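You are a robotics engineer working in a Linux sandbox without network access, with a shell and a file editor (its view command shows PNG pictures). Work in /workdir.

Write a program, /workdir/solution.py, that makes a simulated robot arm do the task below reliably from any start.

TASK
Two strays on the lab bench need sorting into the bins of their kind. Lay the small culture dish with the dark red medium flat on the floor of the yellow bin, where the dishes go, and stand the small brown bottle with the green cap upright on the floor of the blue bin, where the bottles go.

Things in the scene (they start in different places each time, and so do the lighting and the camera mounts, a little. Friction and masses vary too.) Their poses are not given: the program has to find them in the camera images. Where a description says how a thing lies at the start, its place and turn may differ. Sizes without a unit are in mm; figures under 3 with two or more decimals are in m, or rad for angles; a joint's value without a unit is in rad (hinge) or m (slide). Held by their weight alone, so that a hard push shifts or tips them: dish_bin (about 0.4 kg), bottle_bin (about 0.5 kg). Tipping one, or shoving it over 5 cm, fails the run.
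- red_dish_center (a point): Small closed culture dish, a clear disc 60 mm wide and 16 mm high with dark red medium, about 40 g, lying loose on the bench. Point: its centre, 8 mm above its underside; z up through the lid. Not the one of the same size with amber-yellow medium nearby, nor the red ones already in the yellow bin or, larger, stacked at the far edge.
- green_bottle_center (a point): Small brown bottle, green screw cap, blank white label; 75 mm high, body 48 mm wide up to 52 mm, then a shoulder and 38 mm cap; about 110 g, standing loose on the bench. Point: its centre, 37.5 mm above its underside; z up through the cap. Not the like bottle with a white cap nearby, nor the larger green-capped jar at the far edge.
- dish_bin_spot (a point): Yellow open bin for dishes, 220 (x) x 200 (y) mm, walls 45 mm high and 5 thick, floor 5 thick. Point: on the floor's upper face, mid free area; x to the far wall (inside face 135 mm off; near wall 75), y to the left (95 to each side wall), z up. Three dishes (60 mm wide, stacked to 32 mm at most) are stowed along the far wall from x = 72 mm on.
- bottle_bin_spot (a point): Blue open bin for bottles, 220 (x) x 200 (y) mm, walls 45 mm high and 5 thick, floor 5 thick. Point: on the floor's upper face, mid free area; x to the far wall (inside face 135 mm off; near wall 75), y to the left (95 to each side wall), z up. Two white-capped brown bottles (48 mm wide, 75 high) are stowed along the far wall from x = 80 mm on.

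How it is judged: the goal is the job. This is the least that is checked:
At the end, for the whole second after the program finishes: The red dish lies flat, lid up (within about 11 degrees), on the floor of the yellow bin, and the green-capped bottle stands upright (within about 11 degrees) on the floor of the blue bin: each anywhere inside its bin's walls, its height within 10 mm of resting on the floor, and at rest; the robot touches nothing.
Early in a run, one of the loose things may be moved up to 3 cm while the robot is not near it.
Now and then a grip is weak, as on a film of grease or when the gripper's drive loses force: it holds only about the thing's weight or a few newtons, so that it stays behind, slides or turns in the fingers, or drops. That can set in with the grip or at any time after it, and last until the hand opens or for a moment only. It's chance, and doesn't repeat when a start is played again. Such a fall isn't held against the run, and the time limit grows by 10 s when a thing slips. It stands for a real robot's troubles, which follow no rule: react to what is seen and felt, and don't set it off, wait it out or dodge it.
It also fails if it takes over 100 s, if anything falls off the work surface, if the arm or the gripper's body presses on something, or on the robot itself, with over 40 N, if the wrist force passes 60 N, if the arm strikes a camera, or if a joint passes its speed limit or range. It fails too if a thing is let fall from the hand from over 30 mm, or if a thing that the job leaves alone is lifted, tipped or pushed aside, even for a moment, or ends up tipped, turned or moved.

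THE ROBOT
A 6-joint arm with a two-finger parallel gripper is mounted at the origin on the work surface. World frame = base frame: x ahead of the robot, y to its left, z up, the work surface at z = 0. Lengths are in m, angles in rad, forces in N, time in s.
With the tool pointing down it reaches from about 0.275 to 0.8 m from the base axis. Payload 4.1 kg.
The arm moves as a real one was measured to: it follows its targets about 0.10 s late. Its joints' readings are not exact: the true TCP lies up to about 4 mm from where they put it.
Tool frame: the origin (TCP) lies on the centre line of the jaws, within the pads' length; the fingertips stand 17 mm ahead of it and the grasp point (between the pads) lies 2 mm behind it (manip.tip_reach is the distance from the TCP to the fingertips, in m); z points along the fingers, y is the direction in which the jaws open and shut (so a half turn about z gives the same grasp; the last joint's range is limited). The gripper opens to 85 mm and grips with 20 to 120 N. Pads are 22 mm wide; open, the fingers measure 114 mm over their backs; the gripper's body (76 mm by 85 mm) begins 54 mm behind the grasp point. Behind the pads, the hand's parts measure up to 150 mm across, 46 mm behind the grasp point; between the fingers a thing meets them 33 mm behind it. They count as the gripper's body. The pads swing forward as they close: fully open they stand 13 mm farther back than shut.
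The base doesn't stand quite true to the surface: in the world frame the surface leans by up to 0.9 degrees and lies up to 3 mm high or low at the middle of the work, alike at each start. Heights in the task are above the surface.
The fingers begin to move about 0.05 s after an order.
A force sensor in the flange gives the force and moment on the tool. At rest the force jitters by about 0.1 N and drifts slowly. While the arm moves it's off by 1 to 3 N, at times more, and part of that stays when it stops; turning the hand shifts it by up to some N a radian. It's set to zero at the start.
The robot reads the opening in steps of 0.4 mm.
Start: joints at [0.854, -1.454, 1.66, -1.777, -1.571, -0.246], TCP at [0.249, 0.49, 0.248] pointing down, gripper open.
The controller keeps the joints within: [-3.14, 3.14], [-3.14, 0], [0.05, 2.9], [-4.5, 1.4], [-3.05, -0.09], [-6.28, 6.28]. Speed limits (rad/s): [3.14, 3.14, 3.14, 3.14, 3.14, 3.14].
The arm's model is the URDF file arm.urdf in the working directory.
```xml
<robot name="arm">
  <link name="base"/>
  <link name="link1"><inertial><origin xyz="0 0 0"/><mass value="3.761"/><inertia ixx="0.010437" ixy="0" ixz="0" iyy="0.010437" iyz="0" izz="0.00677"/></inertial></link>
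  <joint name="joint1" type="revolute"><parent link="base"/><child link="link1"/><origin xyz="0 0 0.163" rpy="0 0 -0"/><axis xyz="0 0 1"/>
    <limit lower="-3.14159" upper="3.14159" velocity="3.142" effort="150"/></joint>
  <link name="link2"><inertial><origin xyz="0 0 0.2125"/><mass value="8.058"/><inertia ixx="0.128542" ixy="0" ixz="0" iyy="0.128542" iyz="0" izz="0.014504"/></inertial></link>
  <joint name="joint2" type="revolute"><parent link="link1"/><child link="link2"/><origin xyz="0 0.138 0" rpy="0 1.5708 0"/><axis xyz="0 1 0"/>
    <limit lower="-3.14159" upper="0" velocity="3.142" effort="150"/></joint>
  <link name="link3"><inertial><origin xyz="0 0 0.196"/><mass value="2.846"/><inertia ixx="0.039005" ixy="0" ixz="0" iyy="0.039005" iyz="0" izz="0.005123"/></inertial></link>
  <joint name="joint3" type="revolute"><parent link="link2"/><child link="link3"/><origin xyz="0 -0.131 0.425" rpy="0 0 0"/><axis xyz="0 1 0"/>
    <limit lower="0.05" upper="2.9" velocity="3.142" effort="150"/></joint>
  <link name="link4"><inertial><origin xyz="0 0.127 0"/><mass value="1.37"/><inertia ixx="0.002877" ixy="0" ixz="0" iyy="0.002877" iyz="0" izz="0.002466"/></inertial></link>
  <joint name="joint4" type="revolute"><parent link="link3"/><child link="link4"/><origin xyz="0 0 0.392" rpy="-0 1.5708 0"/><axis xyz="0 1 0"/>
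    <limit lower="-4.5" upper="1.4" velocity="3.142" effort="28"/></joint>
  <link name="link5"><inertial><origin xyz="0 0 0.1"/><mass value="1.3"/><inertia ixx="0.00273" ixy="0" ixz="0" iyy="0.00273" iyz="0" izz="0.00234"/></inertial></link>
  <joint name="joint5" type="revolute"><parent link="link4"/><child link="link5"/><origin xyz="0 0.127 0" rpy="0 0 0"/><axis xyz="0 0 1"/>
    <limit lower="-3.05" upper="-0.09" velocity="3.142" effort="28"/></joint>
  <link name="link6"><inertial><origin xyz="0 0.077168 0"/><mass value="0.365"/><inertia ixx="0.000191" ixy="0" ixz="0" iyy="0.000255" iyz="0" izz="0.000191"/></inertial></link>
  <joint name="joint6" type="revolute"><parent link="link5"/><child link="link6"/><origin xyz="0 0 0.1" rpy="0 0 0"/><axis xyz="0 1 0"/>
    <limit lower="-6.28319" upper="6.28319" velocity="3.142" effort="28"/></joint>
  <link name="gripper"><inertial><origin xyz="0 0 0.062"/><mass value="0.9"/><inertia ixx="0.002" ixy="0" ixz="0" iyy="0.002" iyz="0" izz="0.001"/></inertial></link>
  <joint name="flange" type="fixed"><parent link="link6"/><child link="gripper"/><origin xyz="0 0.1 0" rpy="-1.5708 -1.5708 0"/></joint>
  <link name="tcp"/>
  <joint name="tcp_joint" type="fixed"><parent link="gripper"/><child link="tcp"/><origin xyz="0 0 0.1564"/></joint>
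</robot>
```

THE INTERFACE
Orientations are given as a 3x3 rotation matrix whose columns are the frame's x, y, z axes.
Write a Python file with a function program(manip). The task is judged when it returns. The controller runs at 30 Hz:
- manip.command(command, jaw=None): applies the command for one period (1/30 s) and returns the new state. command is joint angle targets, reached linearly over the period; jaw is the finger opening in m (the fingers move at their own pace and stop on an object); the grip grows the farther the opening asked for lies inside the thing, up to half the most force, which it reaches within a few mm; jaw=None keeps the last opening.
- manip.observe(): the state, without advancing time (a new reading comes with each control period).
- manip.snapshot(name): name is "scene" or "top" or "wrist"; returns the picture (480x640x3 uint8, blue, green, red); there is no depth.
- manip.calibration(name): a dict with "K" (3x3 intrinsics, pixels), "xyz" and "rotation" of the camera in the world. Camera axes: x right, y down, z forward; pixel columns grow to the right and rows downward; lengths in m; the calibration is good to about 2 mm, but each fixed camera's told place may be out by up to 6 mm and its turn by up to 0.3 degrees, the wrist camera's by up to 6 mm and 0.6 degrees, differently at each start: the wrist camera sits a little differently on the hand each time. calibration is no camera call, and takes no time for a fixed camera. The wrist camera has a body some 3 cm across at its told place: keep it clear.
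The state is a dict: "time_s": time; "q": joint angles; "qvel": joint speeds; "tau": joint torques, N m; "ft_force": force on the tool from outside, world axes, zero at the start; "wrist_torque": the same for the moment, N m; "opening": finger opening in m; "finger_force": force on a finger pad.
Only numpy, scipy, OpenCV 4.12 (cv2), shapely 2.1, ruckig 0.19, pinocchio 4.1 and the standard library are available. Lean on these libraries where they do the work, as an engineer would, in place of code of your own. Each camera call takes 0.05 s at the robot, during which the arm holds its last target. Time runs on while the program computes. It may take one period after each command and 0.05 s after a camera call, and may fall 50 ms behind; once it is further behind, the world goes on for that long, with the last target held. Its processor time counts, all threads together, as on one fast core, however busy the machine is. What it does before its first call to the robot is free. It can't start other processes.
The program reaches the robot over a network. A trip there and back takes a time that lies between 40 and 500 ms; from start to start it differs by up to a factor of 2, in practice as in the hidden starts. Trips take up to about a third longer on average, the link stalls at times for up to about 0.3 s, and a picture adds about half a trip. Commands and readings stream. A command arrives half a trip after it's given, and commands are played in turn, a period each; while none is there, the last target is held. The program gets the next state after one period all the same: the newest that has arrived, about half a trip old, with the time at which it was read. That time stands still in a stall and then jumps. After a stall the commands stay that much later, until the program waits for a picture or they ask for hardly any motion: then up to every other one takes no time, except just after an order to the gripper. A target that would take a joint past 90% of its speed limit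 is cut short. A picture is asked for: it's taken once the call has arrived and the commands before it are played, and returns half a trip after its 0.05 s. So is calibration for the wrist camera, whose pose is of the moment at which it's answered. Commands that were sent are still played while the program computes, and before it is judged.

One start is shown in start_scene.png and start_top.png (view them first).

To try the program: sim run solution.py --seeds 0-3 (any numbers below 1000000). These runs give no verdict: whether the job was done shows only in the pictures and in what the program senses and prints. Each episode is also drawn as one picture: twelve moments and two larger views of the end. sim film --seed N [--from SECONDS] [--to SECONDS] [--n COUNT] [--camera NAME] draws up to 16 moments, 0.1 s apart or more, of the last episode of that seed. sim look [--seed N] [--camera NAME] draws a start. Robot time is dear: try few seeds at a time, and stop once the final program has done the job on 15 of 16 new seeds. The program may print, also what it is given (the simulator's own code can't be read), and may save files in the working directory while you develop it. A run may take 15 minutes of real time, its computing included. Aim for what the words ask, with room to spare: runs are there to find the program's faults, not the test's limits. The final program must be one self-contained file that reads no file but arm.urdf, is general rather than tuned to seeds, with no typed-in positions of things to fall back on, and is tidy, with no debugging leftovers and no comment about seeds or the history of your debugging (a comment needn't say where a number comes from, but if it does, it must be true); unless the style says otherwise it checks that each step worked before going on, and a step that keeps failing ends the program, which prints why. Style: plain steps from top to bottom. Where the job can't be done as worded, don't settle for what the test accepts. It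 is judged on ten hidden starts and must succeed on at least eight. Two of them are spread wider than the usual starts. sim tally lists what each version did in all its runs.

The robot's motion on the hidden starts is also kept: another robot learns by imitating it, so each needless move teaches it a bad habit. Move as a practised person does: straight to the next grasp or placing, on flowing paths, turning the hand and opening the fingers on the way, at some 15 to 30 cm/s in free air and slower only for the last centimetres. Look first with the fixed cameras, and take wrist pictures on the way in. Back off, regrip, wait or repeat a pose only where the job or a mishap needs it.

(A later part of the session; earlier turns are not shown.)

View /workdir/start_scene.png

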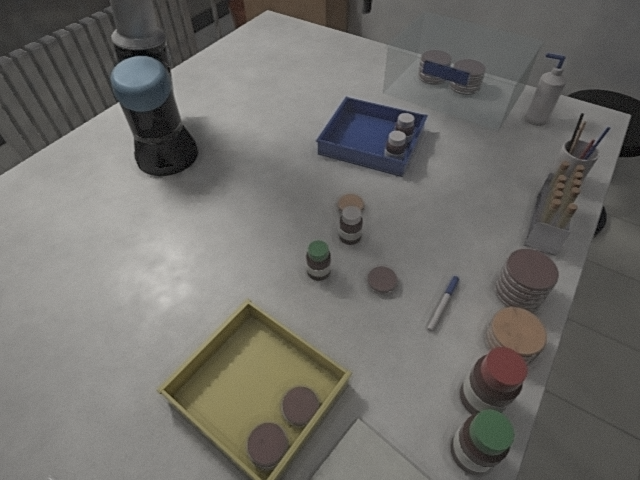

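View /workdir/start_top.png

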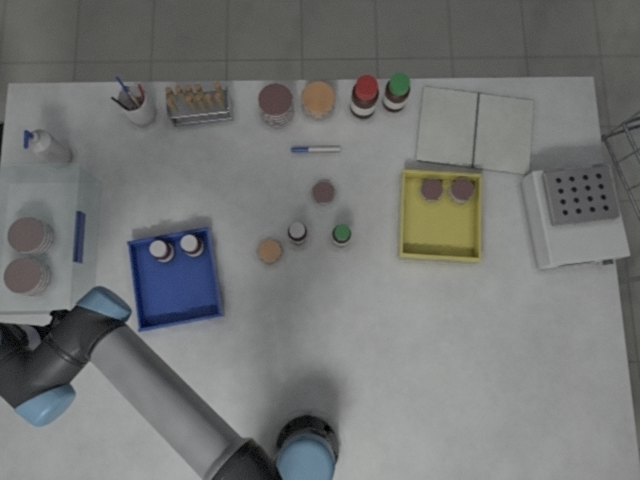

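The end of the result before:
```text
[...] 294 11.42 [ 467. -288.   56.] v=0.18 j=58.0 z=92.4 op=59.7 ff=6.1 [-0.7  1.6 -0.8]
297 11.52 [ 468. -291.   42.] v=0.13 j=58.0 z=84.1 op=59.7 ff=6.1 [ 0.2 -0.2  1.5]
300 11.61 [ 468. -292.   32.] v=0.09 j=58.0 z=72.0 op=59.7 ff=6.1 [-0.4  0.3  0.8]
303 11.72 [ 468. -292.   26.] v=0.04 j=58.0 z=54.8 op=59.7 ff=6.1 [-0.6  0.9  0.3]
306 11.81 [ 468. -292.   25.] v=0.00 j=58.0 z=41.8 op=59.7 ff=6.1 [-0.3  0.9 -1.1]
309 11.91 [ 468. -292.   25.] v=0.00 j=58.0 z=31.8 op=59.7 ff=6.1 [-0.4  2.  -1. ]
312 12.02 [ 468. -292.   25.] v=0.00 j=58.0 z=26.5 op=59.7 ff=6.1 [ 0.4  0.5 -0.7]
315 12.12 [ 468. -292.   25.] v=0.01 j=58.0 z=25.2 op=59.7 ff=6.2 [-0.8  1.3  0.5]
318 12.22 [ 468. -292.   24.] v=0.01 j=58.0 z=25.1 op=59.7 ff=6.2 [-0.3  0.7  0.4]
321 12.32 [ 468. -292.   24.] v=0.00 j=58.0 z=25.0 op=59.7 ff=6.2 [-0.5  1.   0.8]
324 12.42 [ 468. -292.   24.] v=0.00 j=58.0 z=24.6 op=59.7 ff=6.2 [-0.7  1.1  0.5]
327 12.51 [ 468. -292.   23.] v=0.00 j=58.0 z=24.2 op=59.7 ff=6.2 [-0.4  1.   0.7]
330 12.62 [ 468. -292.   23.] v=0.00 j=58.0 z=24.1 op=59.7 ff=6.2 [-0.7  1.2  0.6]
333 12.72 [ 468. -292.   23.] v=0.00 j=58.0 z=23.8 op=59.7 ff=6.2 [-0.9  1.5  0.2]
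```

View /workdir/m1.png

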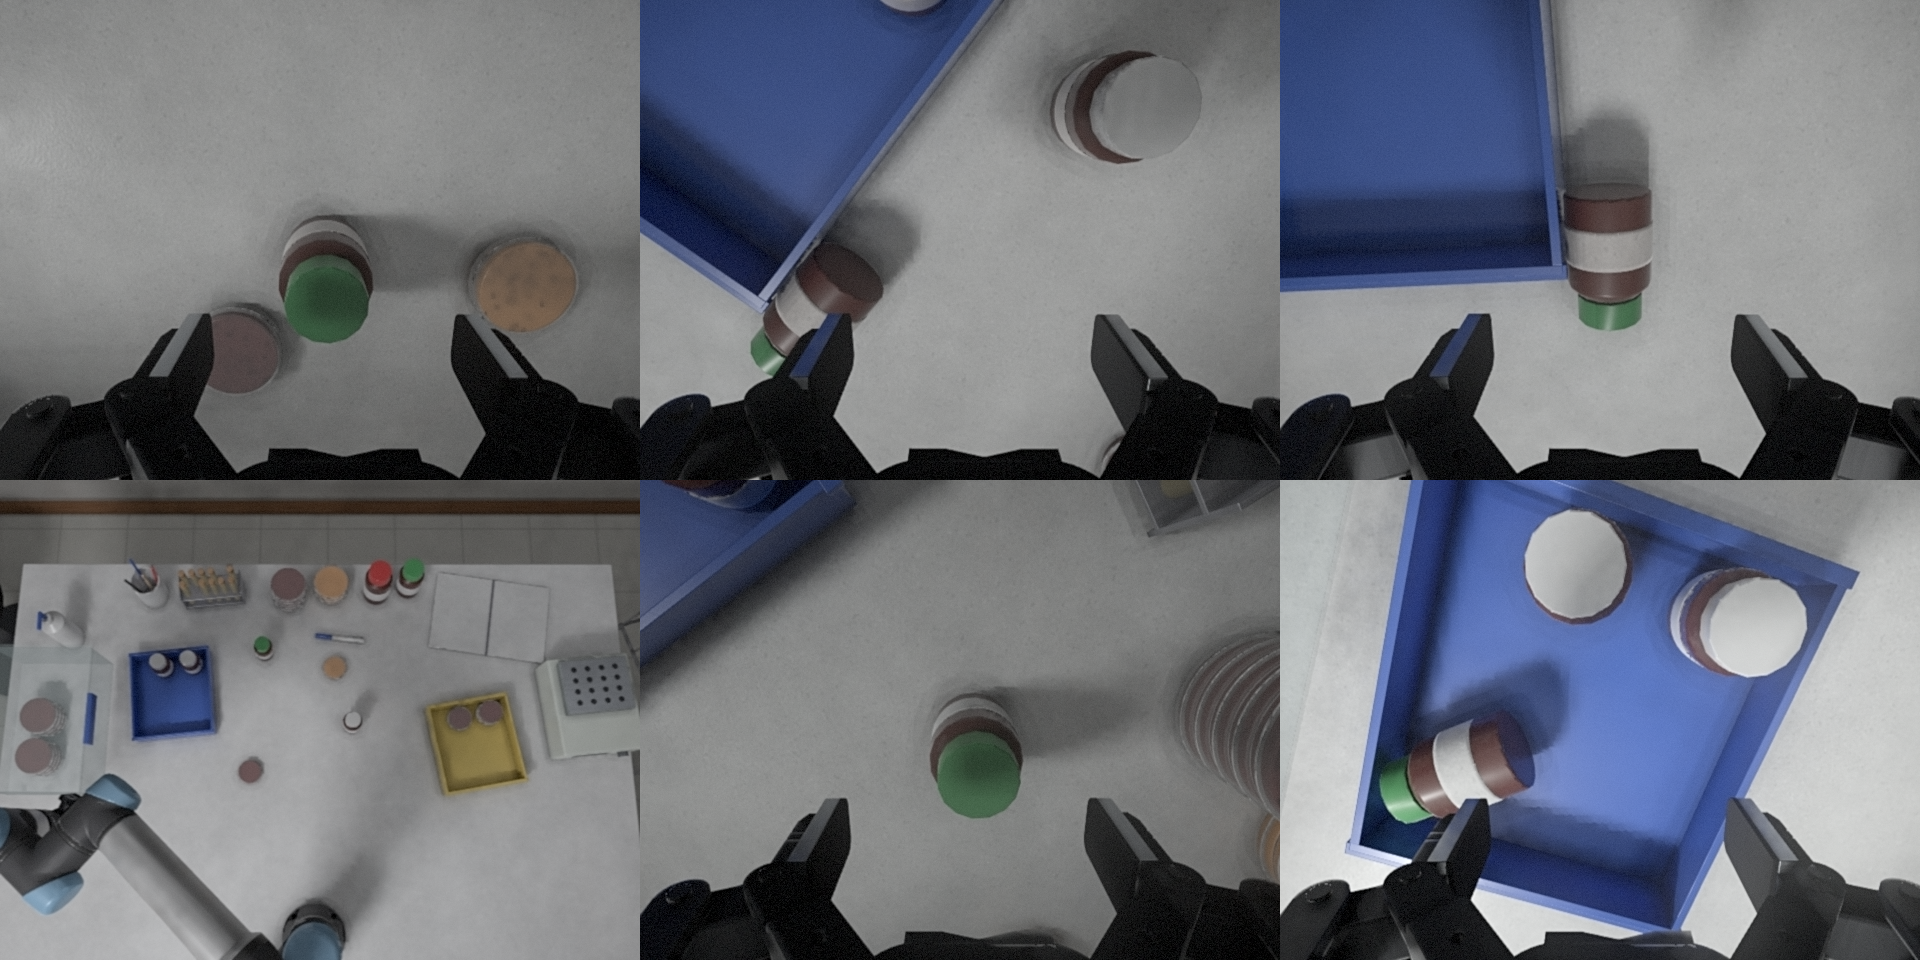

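```bash
cd /workdir; python3 - <<'E'
import pickle,numpy as np
L,P,V=pickle.load(open('data/run_72633.pkl','rb'));dq=np.abs(np.diff([l[1] for l in L],axis=0))*30;print(dq.max(0).round(2),[L[i][0]['time_s'] for i in dq.argmax(0)])
s=open('solution.py').read()
def rep(a,b):
    global s
    assert s.count(a)==1,a
    s=s.replace(a,b)
def between(a,b,new):
    global s
    i=s.index(a);j=s.index(b,i)
    s=s[:i]+new+s[j:]
rep("    in_bin: bool = False\n","    in_bin: bool = False\n    span: float = None      # between the pads in the present grasp\n")
rep('''def hand_boxes(stray, holding=False):
    """The hand about a stray, as boxes in the tool frame: x centre, half x, half y, front z."""
    jaw = (stray.width + JAW_PLAY) / 2
''','''def passing_jaw(span):
    return min(span + JAW_PLAY, OPEN)


def hand_boxes(span, holding=None):
    """The hand opened about a span, as boxes in the tool frame: x centre, half x, half y, front z."""
    jaw = passing_jaw(span) / 2
''')
rep("[0, stray.width / 2, stray.width / 2, stray.grip_height + 0.01]","[0, holding.width / 2, span / 2, holding.grip_height + 0.01]")
rep('''        raise Failure("the arm has no posture in which to stand the bottle up")''',"        return None, 0")
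between("def grasp_poses","def arch",'''def best_grasp(stray, scene, yaw, enough=0.03):
    """A grasp's pose, its room and the span between the pads.

    A toppled bottle is taken with the hand leaning over its cap, ready to turn it upright; where
    that doesn't fit, from straight above, across it or end to end, to move it into the open.
    """
    def choose(poses, span):
        return *roomiest(poses, yaw, hand_boxes(span), points_of(scene.obstacles, but=stray), enough), span

    def fitting(poses):
        return [np.array(pose) for pose in poses if abs(pose[3]) < 3.3 and arm_fits(pose, scene.bins)]

    floor = floor_z(stray.xy, scene.bins)
    if stray.toppled is None:
        return choose(all_round(stray.xy, floor + stray.grip_height, yaw), stray.width)
    z = floor + stray.width / 2 + 0.002
    xy = stray.xy + (LYING_GRIP - stray.height / 2) * heading(stray.toppled)
    leaning = choose(fitting([*xy, z, stray.toppled + n * np.pi, lean * (-1) ** n]
                             for lean in np.radians([42, 50, 35, 28]) for n in range(-2, 3)), stray.width)
    if leaning[1] > 0.006:
        return leaning
    from_above = [choose([[*stray.xy, z, wrapped(stray.toppled + turn + half), 0] for half in (0, np.pi)], span)
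                  for turn, span in ((0, stray.width), (np.pi / 2, stray.height))]
    return max(leaning, *from_above, key=lambda option: (option[0] is not None, option[1]))


''')
rep("def disc(",'''def wrapped(angle):
    return (angle + np.pi) % (2 * np.pi) - np.pi


def disc(''')
rep("_, room = best_grasp","_, room, _ = best_grasp")
rep("grasp_pose, _ = best_grasp","grasp_pose, _, _ = best_grasp")
rep("arch(clear, hover, hand_boxes(stray), points)","arch(clear, hover, hand_boxes(OPEN), points)")
rep("    pose, room = best_grasp","    pose, room, stray.span = best_grasp")
s=s.replace("arm.jaw = stray.width + JAW_PLAY","arm.jaw = passing_jaw(stray.span)")
rep("arm.jaw = stray.width - FIRM","arm.jaw = stray.span - FIRM")
rep('["opening"] - stray.width)','["opening"] - stray.span)')
between("def way_to_bin","def touch_down",'''def way_to_bin(arm, stray, scene):
    """The path from the grasp to the bin's floor."""
    boxes, points = hand_boxes(stray.span, holding=stray), points_of(scene.obstacles, but=stray)
    spot, (yaw, tilt) = stray.bin.spot, arm.pose[3:]
    floor = bench_z(spot) + BIN_FLOOR
    if stray.toppled is None:
        poses = all_round(spot, floor + stray.grip_height, yaw)
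    elif tilt:      # a quarter turn stands the bottle up
        poses = all_round(spot, floor + LYING_GRIP, yaw, tilt - np.sign(tilt) * np.pi / 2)
        poses = [pose for pose in poses if arm_fits(pose, scene.bins)]
    else:           # lay it down for a leaning grasp, its cap towards the middle of the bench
        turn = stray.bin.yaw - np.sign(spot[1]) * np.pi / 2 - stray.toppled
        poses = [[*spot, floor + stray.width / 2 + 0.002, wrapped(yaw + turn), 0]]
    goal, _ = roomiest(poses, yaw, boxes, points, enough=0.022)
    if goal is None:
        raise Failure(f"the arm has no posture in which to set the {stray.name} down")
    straight = 0.012 if stray.toppled is None else 0.09
    path = arch(raised(arm.pose, arm.pose[2] + straight), raised(goal, goal[2] + straight), boxes, points)
    return np.vstack([path, goal])


def carry(arm, stray, scene):
    """Take the stray to its bin and set it down. True if it stayed in the grip and met the floor."""
    path = way_to_bin(arm, stray, scene)
    goal, loads = path[-1, :3], []

    def empty():
        return arm.state["finger_force"] < 1 and arm.state["opening"] < stray.span - 0.0012

    def jaw(pose):
        if empty():         # don't come down on it with the fingers shut
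            return passing_jaw(stray.span)
        if np.linalg.norm(pose[:3] - goal) < 0.02 <= np.linalg.norm(arm.pose[:3] - goal):
            return arm.jaw + np.clip((arm.state["finger_force"] - EASED) / GRIP_RATE, 0, 0.7 * FIRM)
        return arm.jaw

    def track_until_empty():
        loads.append(arm.state["ft_force"][2])
        stray.xy = arm.position()[:2]
        return empty()

    if not arm.follow(path, jaw=jaw, abort=track_until_empty):
        print(f"The {stray.name} slipped out of the fingers.")
        return False
    stray.xy = stray.bin.spot
    return touch_down(arm, stray, free_load=np.median(loads[-15:]))


''')
rep('''        release(arm, stray)
        note_stray(stray, scene, stray.xy)
        if placed:''','''        still_toppled = stray.toppled is not None and arm.pose[4] == 0
        release(arm, stray)
        note_stray(stray, scene, stray.xy)
        if placed and not still_toppled:''')
rep("[1, 1, 1, TURN_LENGTH, TURN_LENGTH]","[1, 1, 1, TURN_LENGTH, TILT_LENGTH]")
rep("HOVER = 0.115","TILT_LENGTH = 0.26      # the same for a tilt\nHOVER = 0.115")
open('solution.py','w').write(s)
t=open('drop_tail.py').read().replace("if stray.name in DROPPED:","if stray.name in DROPPED or stray.colour=='red':")
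open('drop_tail.py','w').write(t)
E
cat solution.py dbg_tail.py drop_tail.py > drop.py; sim run drop.py --seeds 13-15;sim run drop.py --seeds 17
```

```text
[0.71 0.85 1.11 2.6  1.18 1.61] [2.2167, 25.5667, 29.0667, 28.9, 28.925, 27.1917]
seed 13: ran (28.48 s, 0.11 s of it while the program computed)
  peaks (forces smoothed over 0.04 s; joint_speed as a share of its limit): {'wrist_N': 9.62, 'joint_speed': 0.57}
  printed:
    4.0 locate green True d=[-4. -5.] z=114.0 yaw,tilt=[63.  0.] top=None op=85.0 ff=0.0 Fmax=1
    5.6 grasp green True d=[0. 0.] z=48.0 yaw,tilt=[63.  0.] top=None op=46.7 ff=30.6 Fmax=6
    DROP at 0.19 dist to spot 0.282
    The green-capped bottle slipped out of the fingers.
    8.2 locate green False d=[0. 0.] z=115.1 yaw,tilt=[33.  0.] top=None op=85.0 ff=0.0 Fmax=2
    8.8 search green None d=[-119.   10.] z=115.1 yaw,tilt=[33.  0.] top=None op=85.0 ff=0.0 Fmax=3
    10.3 locate green True d=[35. -1.] z=115.2 yaw,tilt=[33.  0.] top=164 op=85.0 ff=0.0 Fmax=3
    11.9 locate green True d=[-2. -0.] z=115.2 yaw,tilt=[-16.   0.] top=165 op=85.0 ff=0.0 Fmax=4
    14.5 grasp green True d=[0. 0.] z=26.0 yaw,tilt=[-15. -35.] top=165 op=46.7 ff=30.5 Fmax=6
    17.7 touch_down green True d=[0. 0.] z=51.0 yaw,tilt=[-15.  55.] top=165 op=47.5 ff=4.3 Fmax=8
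    20.4 locate red True d=[-2. -2.] z=113.6 yaw,tilt=[-15.   0.] top=None op=85.0 ff=0.0 Fmax=4
    22.5 grasp red True d=[0. 0.] z=16.0 yaw,tilt=[-15.   0.] top=None op=58.6 ff=31.2 Fmax=13
    25.1 touch_down red True d=[0. 0.] z=21.0 yaw,tilt=[-15.   0.] top=None op=59.4 ff=11.4 Fmax=10
    26.2 seen_in_bin green True d=[0. 0.] z=109.9 yaw,tilt=[-15.   0.] top=None op=80.0 ff=0.0 Fmax=0
    26.7 seen_in_bin red True d=[0. 0.] z=109.9 yaw,tilt=[-15.   0.] top=None op=80.0 ff=0.0 Fmax=4
    Done: both strays are in their bins.
    data/run_57555.pkl
seed 14: ran (12.94 s, 0.1 s of it while the program computed)
  peaks (forces smoothed over 0.04 s; joint_speed as a share of its limit): {'wrist_N': 23.12, 'joint_speed': 0.53}
  printed:
    4.1 locate green True d=[ 4. -5.] z=115.5 yaw,tilt=[63.  0.] top=None op=85.0 ff=0.0 Fmax=1
    5.8 grasp green True d=[0. 0.] z=48.0 yaw,tilt=[63.  0.] top=None op=46.7 ff=31.9 Fmax=5
    DROP at 0.9 dist to spot 0.026
    The green-capped bottle slipped out of the fingers.
    9.2 locate green True d=[-54.  69.] z=117.7 yaw,tilt=[23.  0.] top=134 op=85.0 ff=0.0 Fmax=1
    11.1 locate green True d=[ 1. -0.] z=118.5 yaw,tilt=[-46.   0.] top=135 op=85.0 ff=0.0 Fmax=2
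    Stopped: there is no room for the hand around the green-capped bottle.
    data/run_64569.pkl
seed 15: ran (13.52 s, 0.1 s of it while the program computed)
  peaks (forces smoothed over 0.04 s; joint_speed as a share of its limit): {'wrist_N': 14.49, 'joint_speed': 0.41}
  printed:
    4.7 locate green True d=[ 3. -1.] z=112.9 yaw,tilt=[63.  0.] top=None op=85.0 ff=0.0 Fmax=1
    6.6 grasp green True d=[0. 0.] z=48.0 yaw,tilt=[63.  0.] top=None op=46.7 ff=25.9 Fmax=4
    DROP at 0.75 dist to spot 0.071
    The green-capped bottle slipped out of the fingers.
    9.9 locate green True d=[-54. -43.] z=110.3 yaw,tilt=[18.  0.] top=-128 op=85.0 ff=0.0 Fmax=3
    11.6 locate green True d=[2. 0.] z=109.9 yaw,tilt=[52.  0.] top=-128 op=85.0 ff=0.0 Fmax=1
    Stopped: there is no room for the hand around the green-capped bottle.
    data/run_17620.pkl
seed 13 drawn, picture: /workdir/pics/film_28_13.png
seed 14 drawn, picture: /workdir/pics/film_28_14.png
seed 15 drawn, picture: /workdir/pics/film_28_15.png
3 run
seed 17: stopped at 13.70 s: the force at the wrist passed 60 N (13.7 s, 0.08 s of it while the program computed)
  peaks (forces smoothed over 0.04 s; joint_speed as a share of its limit): {'wrist_N': 62.34, 'joint_speed': 0.26}
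  printed:
    3.5 locate red True d=[ 9. -7.] z=114.8 yaw,tilt=[43.  0.] top=None op=85.0 ff=0.0 Fmax=1
    5.3 grasp red True d=[0. 0.] z=16.0 yaw,tilt=[43.  0.] top=None op=59.0 ff=23.8 Fmax=16
    7.2 touch_down red True d=[0. 0.] z=20.8 yaw,tilt=[33.  0.] top=None op=59.4 ff=15.4 Fmax=5
    10.0 locate green True d=[17. 16.] z=112.1 yaw,tilt=[48.  0.] top=None op=85.0 ff=0.0 Fmax=1
    11.6 grasp green True d=[0. 0.] z=48.0 yaw,tilt=[48.  0.] top=None op=46.7 ff=26.1 Fmax=3
    DROP at 0.95 dist to spot 0.017
seed 17 drawn, picture: /workdir/pics/film_29_17.png
1 run
```

```bash
cd /workdir; p=$(sim film --seed 15 --from 7.7 --to 8.9 --n 12 --camera wrist| cut -d' ' -f2); cp $p m0.png; p=$(sim film --seed 17 --from 13.0 --to 13.7 --n 8 --camera wrist| cut -d' ' -f2); cp $p m1.png
```

View /workdir/m0.png

View /workdir/m1.png

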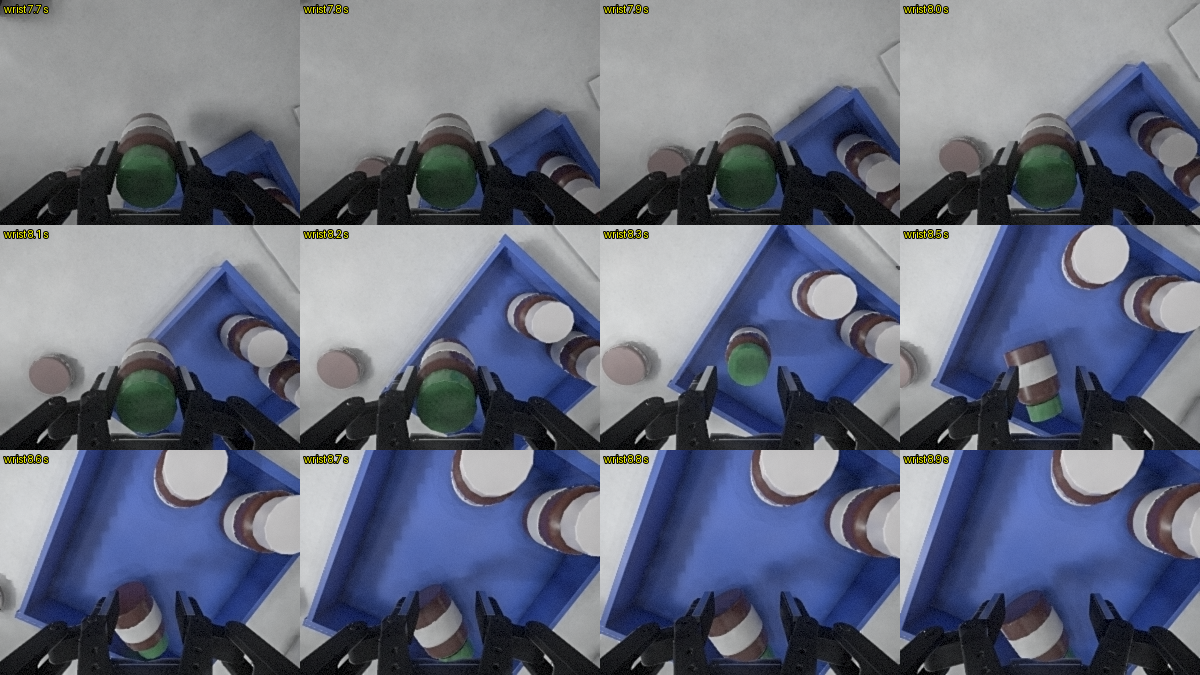

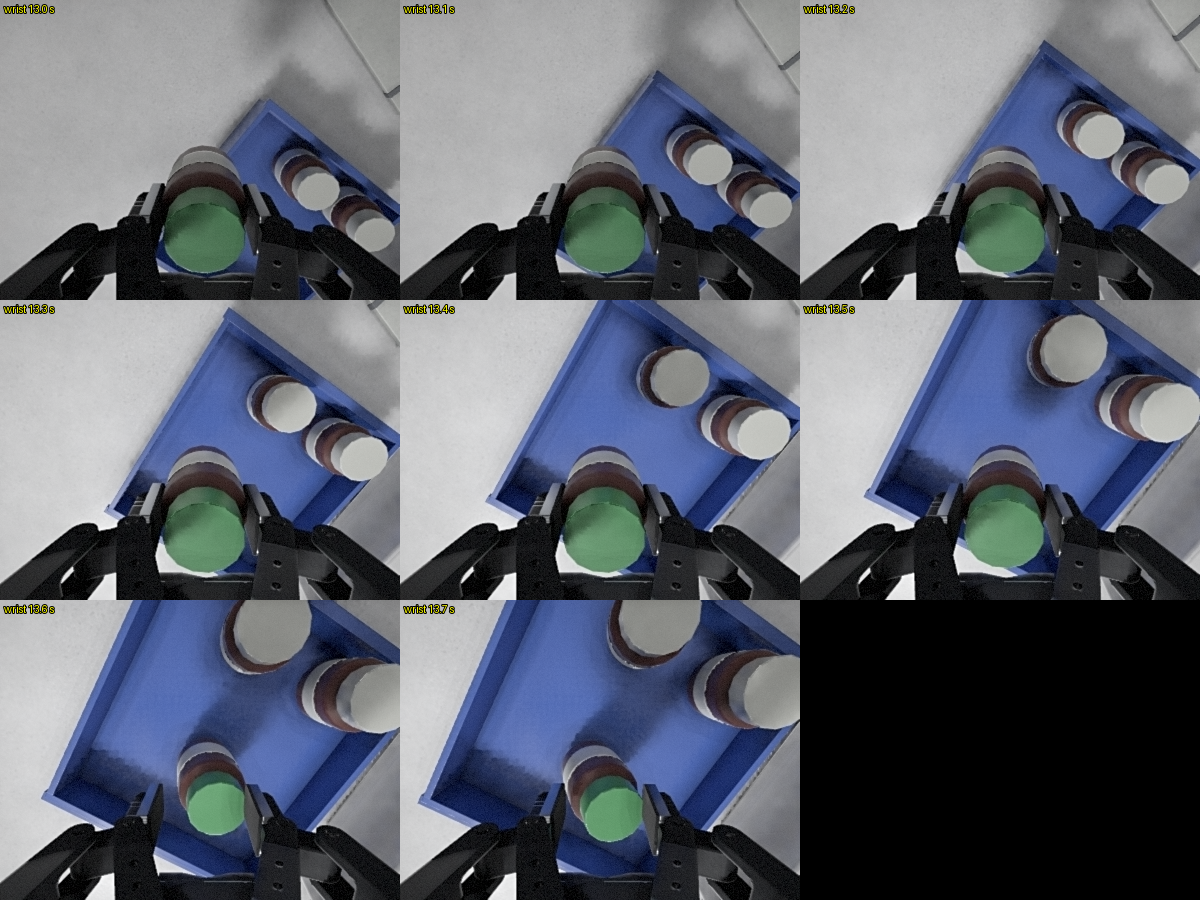

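```bash
cd /workdir; python3 - <<'E'
s=open('solution.py').read()
def rep(a,b):
    global s
    assert s.count(a)==1,a
    s=s.replace(a,b)
def between(a,b,new):
    global s
    i=s.index(a);j=s.index(b,i)
    s=s[:i]+new+s[j:]
between("def arch","    def corner",'''def arch(start, goal, boxes, points):
    """A path over or past what is in the way, as low and with corners as round as there is room for."""
    span = max(np.linalg.norm(goal[:2] - start[:2]), 1e-6)
    sideways = np.array([start[1] - goal[1], goal[0] - start[0], 0, 0, 0])

    def poses(share, z, bow):
        path = start + np.outer(share, goal - start) + np.outer(4 * bow * share * (1 - share), sideways)
        path[:, 2] = z
        return path

    def lowest(bow):
        z = max(start[2], goal[2])
        while (room := clearance(poses(np.linspace(0, 1, 25), z, bow), boxes, points).min()) < 0.019:
            z += 0.021 - room
        return z, bow

    top, bow = min(map(lowest, (0, 0.07, -0.07, 0.14, -0.14)), key=lambda way: way[0] + 0.12 * abs(way[1]))

''')
rep("(1 - t) ** 2)\n            room","(1 - t) ** 2, bow)\n            room")
rep('''    from_above = [choose([[*stray.xy, z, wrapped(stray.toppled + turn + half), 0] for half in (0, np.pi)], span)
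                  for turn, span in ((0, stray.width), (np.pi / 2, stray.height))]
''','''    near_base = stray.xy - 0.018 * heading(stray.toppled)
    from_above = [choose([[*at, z, wrapped(stray.toppled + turn + half), 0] for half in (0, np.pi)], span)
                  for at, turn, span in ((stray.xy, 0, stray.width), (near_base, 0, stray.width),
                                         (stray.xy, np.pi / 2, stray.height))]
''')
rep("    bin: Bin\n","    carry_speed: float\n    bin: Bin\n")
rep("grip_height=0.016, bin","grip_height=0.016, carry_speed=0.26, bin")
rep("grip_height=0.048, bin","grip_height=0.048, carry_speed=0.19, bin")
rep("arm.follow(path, jaw=jaw,","arm.follow(path, stray.carry_speed, jaw,")
open('solution.py','w').write(s)
E
cat solution.py dbg_tail.py drop_tail.py > drop.py; sim run drop.py --seeds 13-15;sim run drop.py --seeds 23-24
```

```text
seed 13: ran (29.61 s, 0.1 s of it while the program computed)
  peaks (forces smoothed over 0.04 s; joint_speed as a share of its limit): {'wrist_N': 9.35, 'joint_speed': 0.45}
  printed:
    3.9 locate green True d=[-4. -5.] z=114.0 yaw,tilt=[63.  0.] top=None op=85.0 ff=0.0 Fmax=1
    5.6 grasp green True d=[0. 0.] z=48.0 yaw,tilt=[63.  0.] top=None op=46.7 ff=30.6 Fmax=6
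    DROP at 0.35 dist to spot 0.228
    The green-capped bottle slipped out of the fingers.
    8.5 locate green False d=[0. 0.] z=115.5 yaw,tilt=[32.  0.] top=None op=85.0 ff=0.0 Fmax=2
    9.1 search green None d=[-128.   11.] z=115.5 yaw,tilt=[32.  0.] top=None op=85.0 ff=0.0 Fmax=2
    10.6 locate green True d=[34.  6.] z=115.6 yaw,tilt=[32.  0.] top=171 op=85.0 ff=0.0 Fmax=2
    12.2 locate green True d=[-2. -0.] z=115.7 yaw,tilt=[-9.  0.] top=172 op=85.0 ff=0.0 Fmax=4
    14.7 grasp green True d=[0. 0.] z=26.0 yaw,tilt=[ -8. -35.] top=172 op=46.7 ff=30.6 Fmax=4
    18.8 touch_down green True d=[0. 0.] z=51.0 yaw,tilt=[-8. 55.] top=172 op=47.5 ff=4.5 Fmax=9
    21.5 locate red True d=[-2. -2.] z=113.6 yaw,tilt=[-8.  0.] top=None op=85.0 ff=0.0 Fmax=3
    23.7 grasp red True d=[0. 0.] z=16.0 yaw,tilt=[-8.  0.] top=None op=58.6 ff=28.9 Fmax=14
    26.3 touch_down red True d=[0. 0.] z=20.9 yaw,tilt=[-8.  0.] top=None op=59.4 ff=11.3 Fmax=10
    27.4 seen_in_bin green True d=[0. 0.] z=109.9 yaw,tilt=[-8.  0.] top=None op=80.0 ff=0.0 Fmax=0
    27.9 seen_in_bin red True d=[0. 0.] z=109.9 yaw,tilt=[-8.  0.] top=None op=80.0 ff=0.0 Fmax=3
    Done: both strays are in their bins.
    data/run_57555.pkl
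seed 14: ran (20.21 s, 0.1 s of it while the program computed)
  peaks (forces smoothed over 0.04 s; joint_speed as a share of its limit): {'wrist_N': 9.99, 'joint_speed': 0.25}
  printed:
    4.1 locate green True d=[ 4. -5.] z=115.5 yaw,tilt=[63.  0.] top=None op=85.0 ff=0.0 Fmax=1
    5.8 grasp green True d=[0. 0.] z=48.0 yaw,tilt=[63.  0.] top=None op=46.7 ff=31.9 Fmax=5
    DROP at 0.9 dist to spot 0.026
    The green-capped bottle slipped out of the fingers.
    9.5 locate green True d=[-17.  -0.] z=117.7 yaw,tilt=[28.  0.] top=None op=85.0 ff=0.0 Fmax=1
    11.5 locate red True d=[-4. -1.] z=115.7 yaw,tilt=[28.  0.] top=None op=85.0 ff=0.0 Fmax=1
    13.4 grasp red True d=[0. 0.] z=16.0 yaw,tilt=[28.  0.] top=None op=58.6 ff=32.1 Fmax=10
    16.8 touch_down red True d=[0. 0.] z=20.9 yaw,tilt=[28.  0.] top=None op=59.4 ff=11.3 Fmax=9
    17.9 seen_in_bin green True d=[0. 0.] z=109.7 yaw,tilt=[28.  0.] top=None op=80.0 ff=0.0 Fmax=0
    18.4 seen_in_bin red True d=[0. 0.] z=109.7 yaw,tilt=[28.  0.] top=None op=80.0 ff=0.0 Fmax=1
    Done: both strays are in their bins.
    data/run_64569.pkl
seed 15: ran (67.47 s, 0.13 s of it while the program computed)
  peaks (forces smoothed over 0.04 s; joint_speed as a share of its limit): {'wrist_N': 11.21, 'joint_speed': 0.52}
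  printed:
    4.7 locate green True d=[ 3. -1.] z=112.9 yaw,tilt=[63.  0.] top=None op=85.0 ff=0.0 Fmax=1
    6.6 grasp green True d=[0. 0.] z=48.0 yaw,tilt=[63.  0.] top=None op=46.7 ff=25.9 Fmax=4
    DROP at 0.37 dist to spot 0.18
    The green-capped bottle slipped out of the fingers.
    9.9 locate green False d=[0. 0.] z=111.6 yaw,tilt=[82.  0.] top=None op=85.0 ff=0.0 Fmax=1
    10.6 search green None d=[-25. -58.] z=111.6 yaw,tilt=[82.  0.] top=None op=85.0 ff=0.0 Fmax=2
    12.0 locate green True d=[ 7. 23.] z=111.0 yaw,tilt=[82.  0.] top=None op=85.0 ff=0.0 Fmax=2
    14.0 grasp green True d=[0. 0.] z=48.0 yaw,tilt=[87.  0.] top=None op=50.2 ff=23.6 Fmax=3
    16.3 touch_down green True d=[0. 0.] z=53.0 yaw,tilt=[147.   0.] top=None op=48.3 ff=57.7 Fmax=6
    18.1 locate red True d=[-1. -3.] z=111.8 yaw,tilt=[147.   0.] top=None op=85.0 ff=0.0 Fmax=3
    20.2 grasp red True d=[0. 0.] z=16.0 yaw,tilt=[147.   0.] top=None op=59.0 ff=23.9 Fmax=19
    23.7 touch_down red True d=[0. 0.] z=20.9 yaw,tilt=[147.   0.] top=None op=59.4 ff=11.1 Fmax=8
    24.8 seen_in_bin green False d=[0. 0.] z=117.5 yaw,tilt=[147.   0.] top=None op=80.0 ff=0.0 Fmax=0
    26.0 seen_in_bin red True d=[0. 0.] z=117.5 yaw,tilt=[147.   0.] top=None op=80.0 ff=0.0 Fmax=3
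    29.8 locate green True d=[ 13. -16.] z=110.0 yaw,tilt=[157.   0.] top=-50 op=85.0 ff=0.0 Fmax=4
    32.1 grasp green True d=[0. 0.] z=31.1 yaw,tilt=[130.   0.] top=-50 op=46.7 ff=30.0 Fmax=5
    37.8 touch_down green True d=[0. 0.] z=30.2 yaw,tilt=[-95.   0.] top=-50 op=47.5 ff=5.3 Fmax=5
    39.6 locate green True d=[ 2. 16.] z=110.0 yaw,tilt=[-165.    0.] top=85 op=85.0 ff=0.0 Fmax=4
    44.0 grasp green True d=[0. 0.] z=31.0 yaw,tilt=[-5.  0.] top=85 op=74.3 ff=53.2 Fmax=7
    45.9 touch_down green True d=[0. 0.] z=30.8 yaw,tilt=[-5.  0.] top=85 op=74.7 ff=34.5 Fmax=7
    47.1 locate green True d=[-2. -0.] z=110.0 yaw,tilt=[-5.  0.] top=86 op=85.0 ff=0.0 Fmax=3
    49.0 grasp green True d=[0. 0.] z=31.0 yaw,tilt=[-4.  0.] top=86 op=74.3 ff=53.0 Fmax=7
    50.7 touch_down green True d=[0. 0.] z=30.8 yaw,tilt=[-5.  0.] top=86 op=74.7 ff=34.7 Fmax=8
    51.9 locate green True d=[ 0. -0.] z=110.0 yaw,tilt=[-5.  0.] top=86 op=85.0 ff=0.0 Fmax=2
    53.8 grasp green True d=[0. 0.] z=31.0 yaw,tilt=[-4.  0.] top=86 op=74.3 ff=53.1 Fmax=7
    55.6 touch_down green True d=[0. 0.] z=30.7 yaw,tilt=[-5.  0.] top=86 op=74.7 ff=34.1 Fmax=5
    56.8 locate green True d=[ 0. -0.] z=110.0 yaw,tilt=[-5.  0.] top=86 op=85.0 ff=0.0 Fmax=3
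    58.7 grasp green True d=[0. 0.] z=31.0 yaw,tilt=[-4.  0.] top=86 op=74.3 ff=53.1 Fmax=7
    60.8 touch_down green True d=[0. 0.] z=30.3 yaw,tilt=[-5.  0.] top=86 op=74.7 ff=34.1 Fmax=6
    62.0 locate green True d=[ 0. -1.] z=110.0 yaw,tilt=[-5.  0.] top=86 op=85.0 ff=0.0 Fmax=3
    63.9 grasp green True d=[0. 0.] z=31.0 yaw,tilt=[-4.  0.] top=86 op=73.9 ff=61.4 Fmax=4
    65.7 touch_down green True d=[0. 0.] z=30.6 yaw,tilt=[-5.  0.] top=86 op=74.7 ff=34.3 Fmax=5
    Stopped: the green-capped bottle isn't in its bin after 6 tries.
    data/run_17620.pkl
seed 13 drawn, picture: /workdir/pics/film_32_13.png
seed 14 drawn, picture: /workdir/pics/film_32_14.png
seed 15 drawn, picture: /workdir/pics/film_32_15.png
3 run
seed 23: ran (46.98 s, 0.08 s of it while the program computed)
  peaks (forces smoothed over 0.04 s; joint_speed as a share of its limit): {'wrist_N': 10.52, 'joint_speed': 0.52}
  printed:
    3.6 locate red True d=[-3. -2.] z=115.4 yaw,tilt=[63.  0.] top=None op=85.0 ff=0.0 Fmax=1
    5.3 grasp red True d=[0. 0.] z=16.0 yaw,tilt=[63.  0.] top=None op=59.4 ff=12.1 Fmax=13
    7.8 touch_down red True d=[0. 0.] z=20.8 yaw,tilt=[23.  0.] top=None op=59.4 ff=11.2 Fmax=9
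    10.7 locate green True d=[2. 2.] z=113.2 yaw,tilt=[23.  0.] top=None op=85.0 ff=0.0 Fmax=3
    12.2 grasp green True d=[0. 0.] z=48.0 yaw,tilt=[23.  0.] top=None op=46.7 ff=30.2 Fmax=4
    DROP at 0.64 dist to spot 0.119
    The green-capped bottle slipped out of the fingers.
    15.7 locate green False d=[0. 0.] z=111.3 yaw,tilt=[23.  0.] top=None op=85.0 ff=0.0 Fmax=3
    16.2 search green None d=[ 52. 175.] z=111.3 yaw,tilt=[23.  0.] top=None op=85.0 ff=0.0 Fmax=3
    17.9 locate green True d=[ 6. 44.] z=113.1 yaw,tilt=[23.  0.] top=-97 op=85.0 ff=0.0 Fmax=3
    19.6 locate green True d=[ 2. -4.] z=113.6 yaw,tilt=[83.  0.] top=-97 op=85.0 ff=0.0 Fmax=2
    21.3 grasp green True d=[0. 0.] z=26.2 yaw,tilt=[83.  0.] top=-97 op=46.7 ff=35.4 Fmax=6
    26.3 touch_down green True d=[0. 0.] z=30.8 yaw,tilt=[-98.   0.] top=-97 op=47.5 ff=6.7 Fmax=14
    28.1 locate green True d=[ 5. 14.] z=110.5 yaw,tilt=[-168.    0.] top=82 op=85.0 ff=0.0 Fmax=9
    32.2 grasp green True d=[0. 0.] z=31.0 yaw,tilt=[-8.  0.] top=82 op=73.9 ff=60.9 Fmax=11
    34.0 touch_down green True d=[0. 0.] z=30.8 yaw,tilt=[-8.  0.] top=82 op=74.7 ff=33.6 Fmax=8
    35.2 locate green True d=[-7.  0.] z=110.5 yaw,tilt=[-8.  0.] top=81 op=85.0 ff=0.0 Fmax=6
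    38.3 grasp green True d=[0. 0.] z=31.1 yaw,tilt=[81. 28.] top=81 op=46.7 ff=33.4 Fmax=6
    42.9 touch_down green True d=[0. 0.] z=48.5 yaw,tilt=[ 26. -62.] top=81 op=47.5 ff=4.2 Fmax=7
    44.9 seen_in_bin red True d=[0. 0.] z=110.5 yaw,tilt=[26.  0.] top=None op=68.2 ff=0.0 Fmax=0
    45.3 seen_in_bin green True d=[0. 0.] z=110.5 yaw,tilt=[26.  0.] top=None op=68.2 ff=0.0 Fmax=3
    Done: both strays are in their bins.
    data/run_30962.pkl
seed 24: ran (16.48 s, 0.08 s of it while the program computed)
  peaks (forces smoothed over 0.04 s; joint_speed as a share of its limit): {'wrist_N': 3.61, 'joint_speed': 0.32}
  printed:
    4.6 locate green True d=[ 8. -8.] z=114.0 yaw,tilt=[23.  0.] top=None op=85.0 ff=0.0 Fmax=2
    6.5 grasp green True d=[0. 0.] z=48.0 yaw,tilt=[23.  0.] top=None op=46.7 ff=30.4 Fmax=5
    DROP at 0.87 dist to spot 0.05
    The green-capped bottle slipped out of the fingers.
    10.9 locate green False d=[0. 0.] z=116.8 yaw,tilt=[-7.  0.] top=None op=85.0 ff=0.0 Fmax=2
    11.6 search green None d=[-67.  85.] z=116.8 yaw,tilt=[-7.  0.] top=None op=85.0 ff=0.0 Fmax=2
    13.2 locate green True d=[36.  8.] z=117.7 yaw,tilt=[-12.   0.] top=169 op=85.0 ff=0.0 Fmax=3
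    14.5 locate green True d=[-1.  0.] z=117.8 yaw,tilt=[-11.   0.] top=168 op=85.0 ff=0.0 Fmax=3
    Stopped: there is no room for the hand around the green-capped bottle.
    data/run_35976.pkl
seed 23 drawn, picture: /workdir/pics/film_34_23.png
seed 24 drawn, picture: /workdir/pics/film_34_24.png
2 run
```

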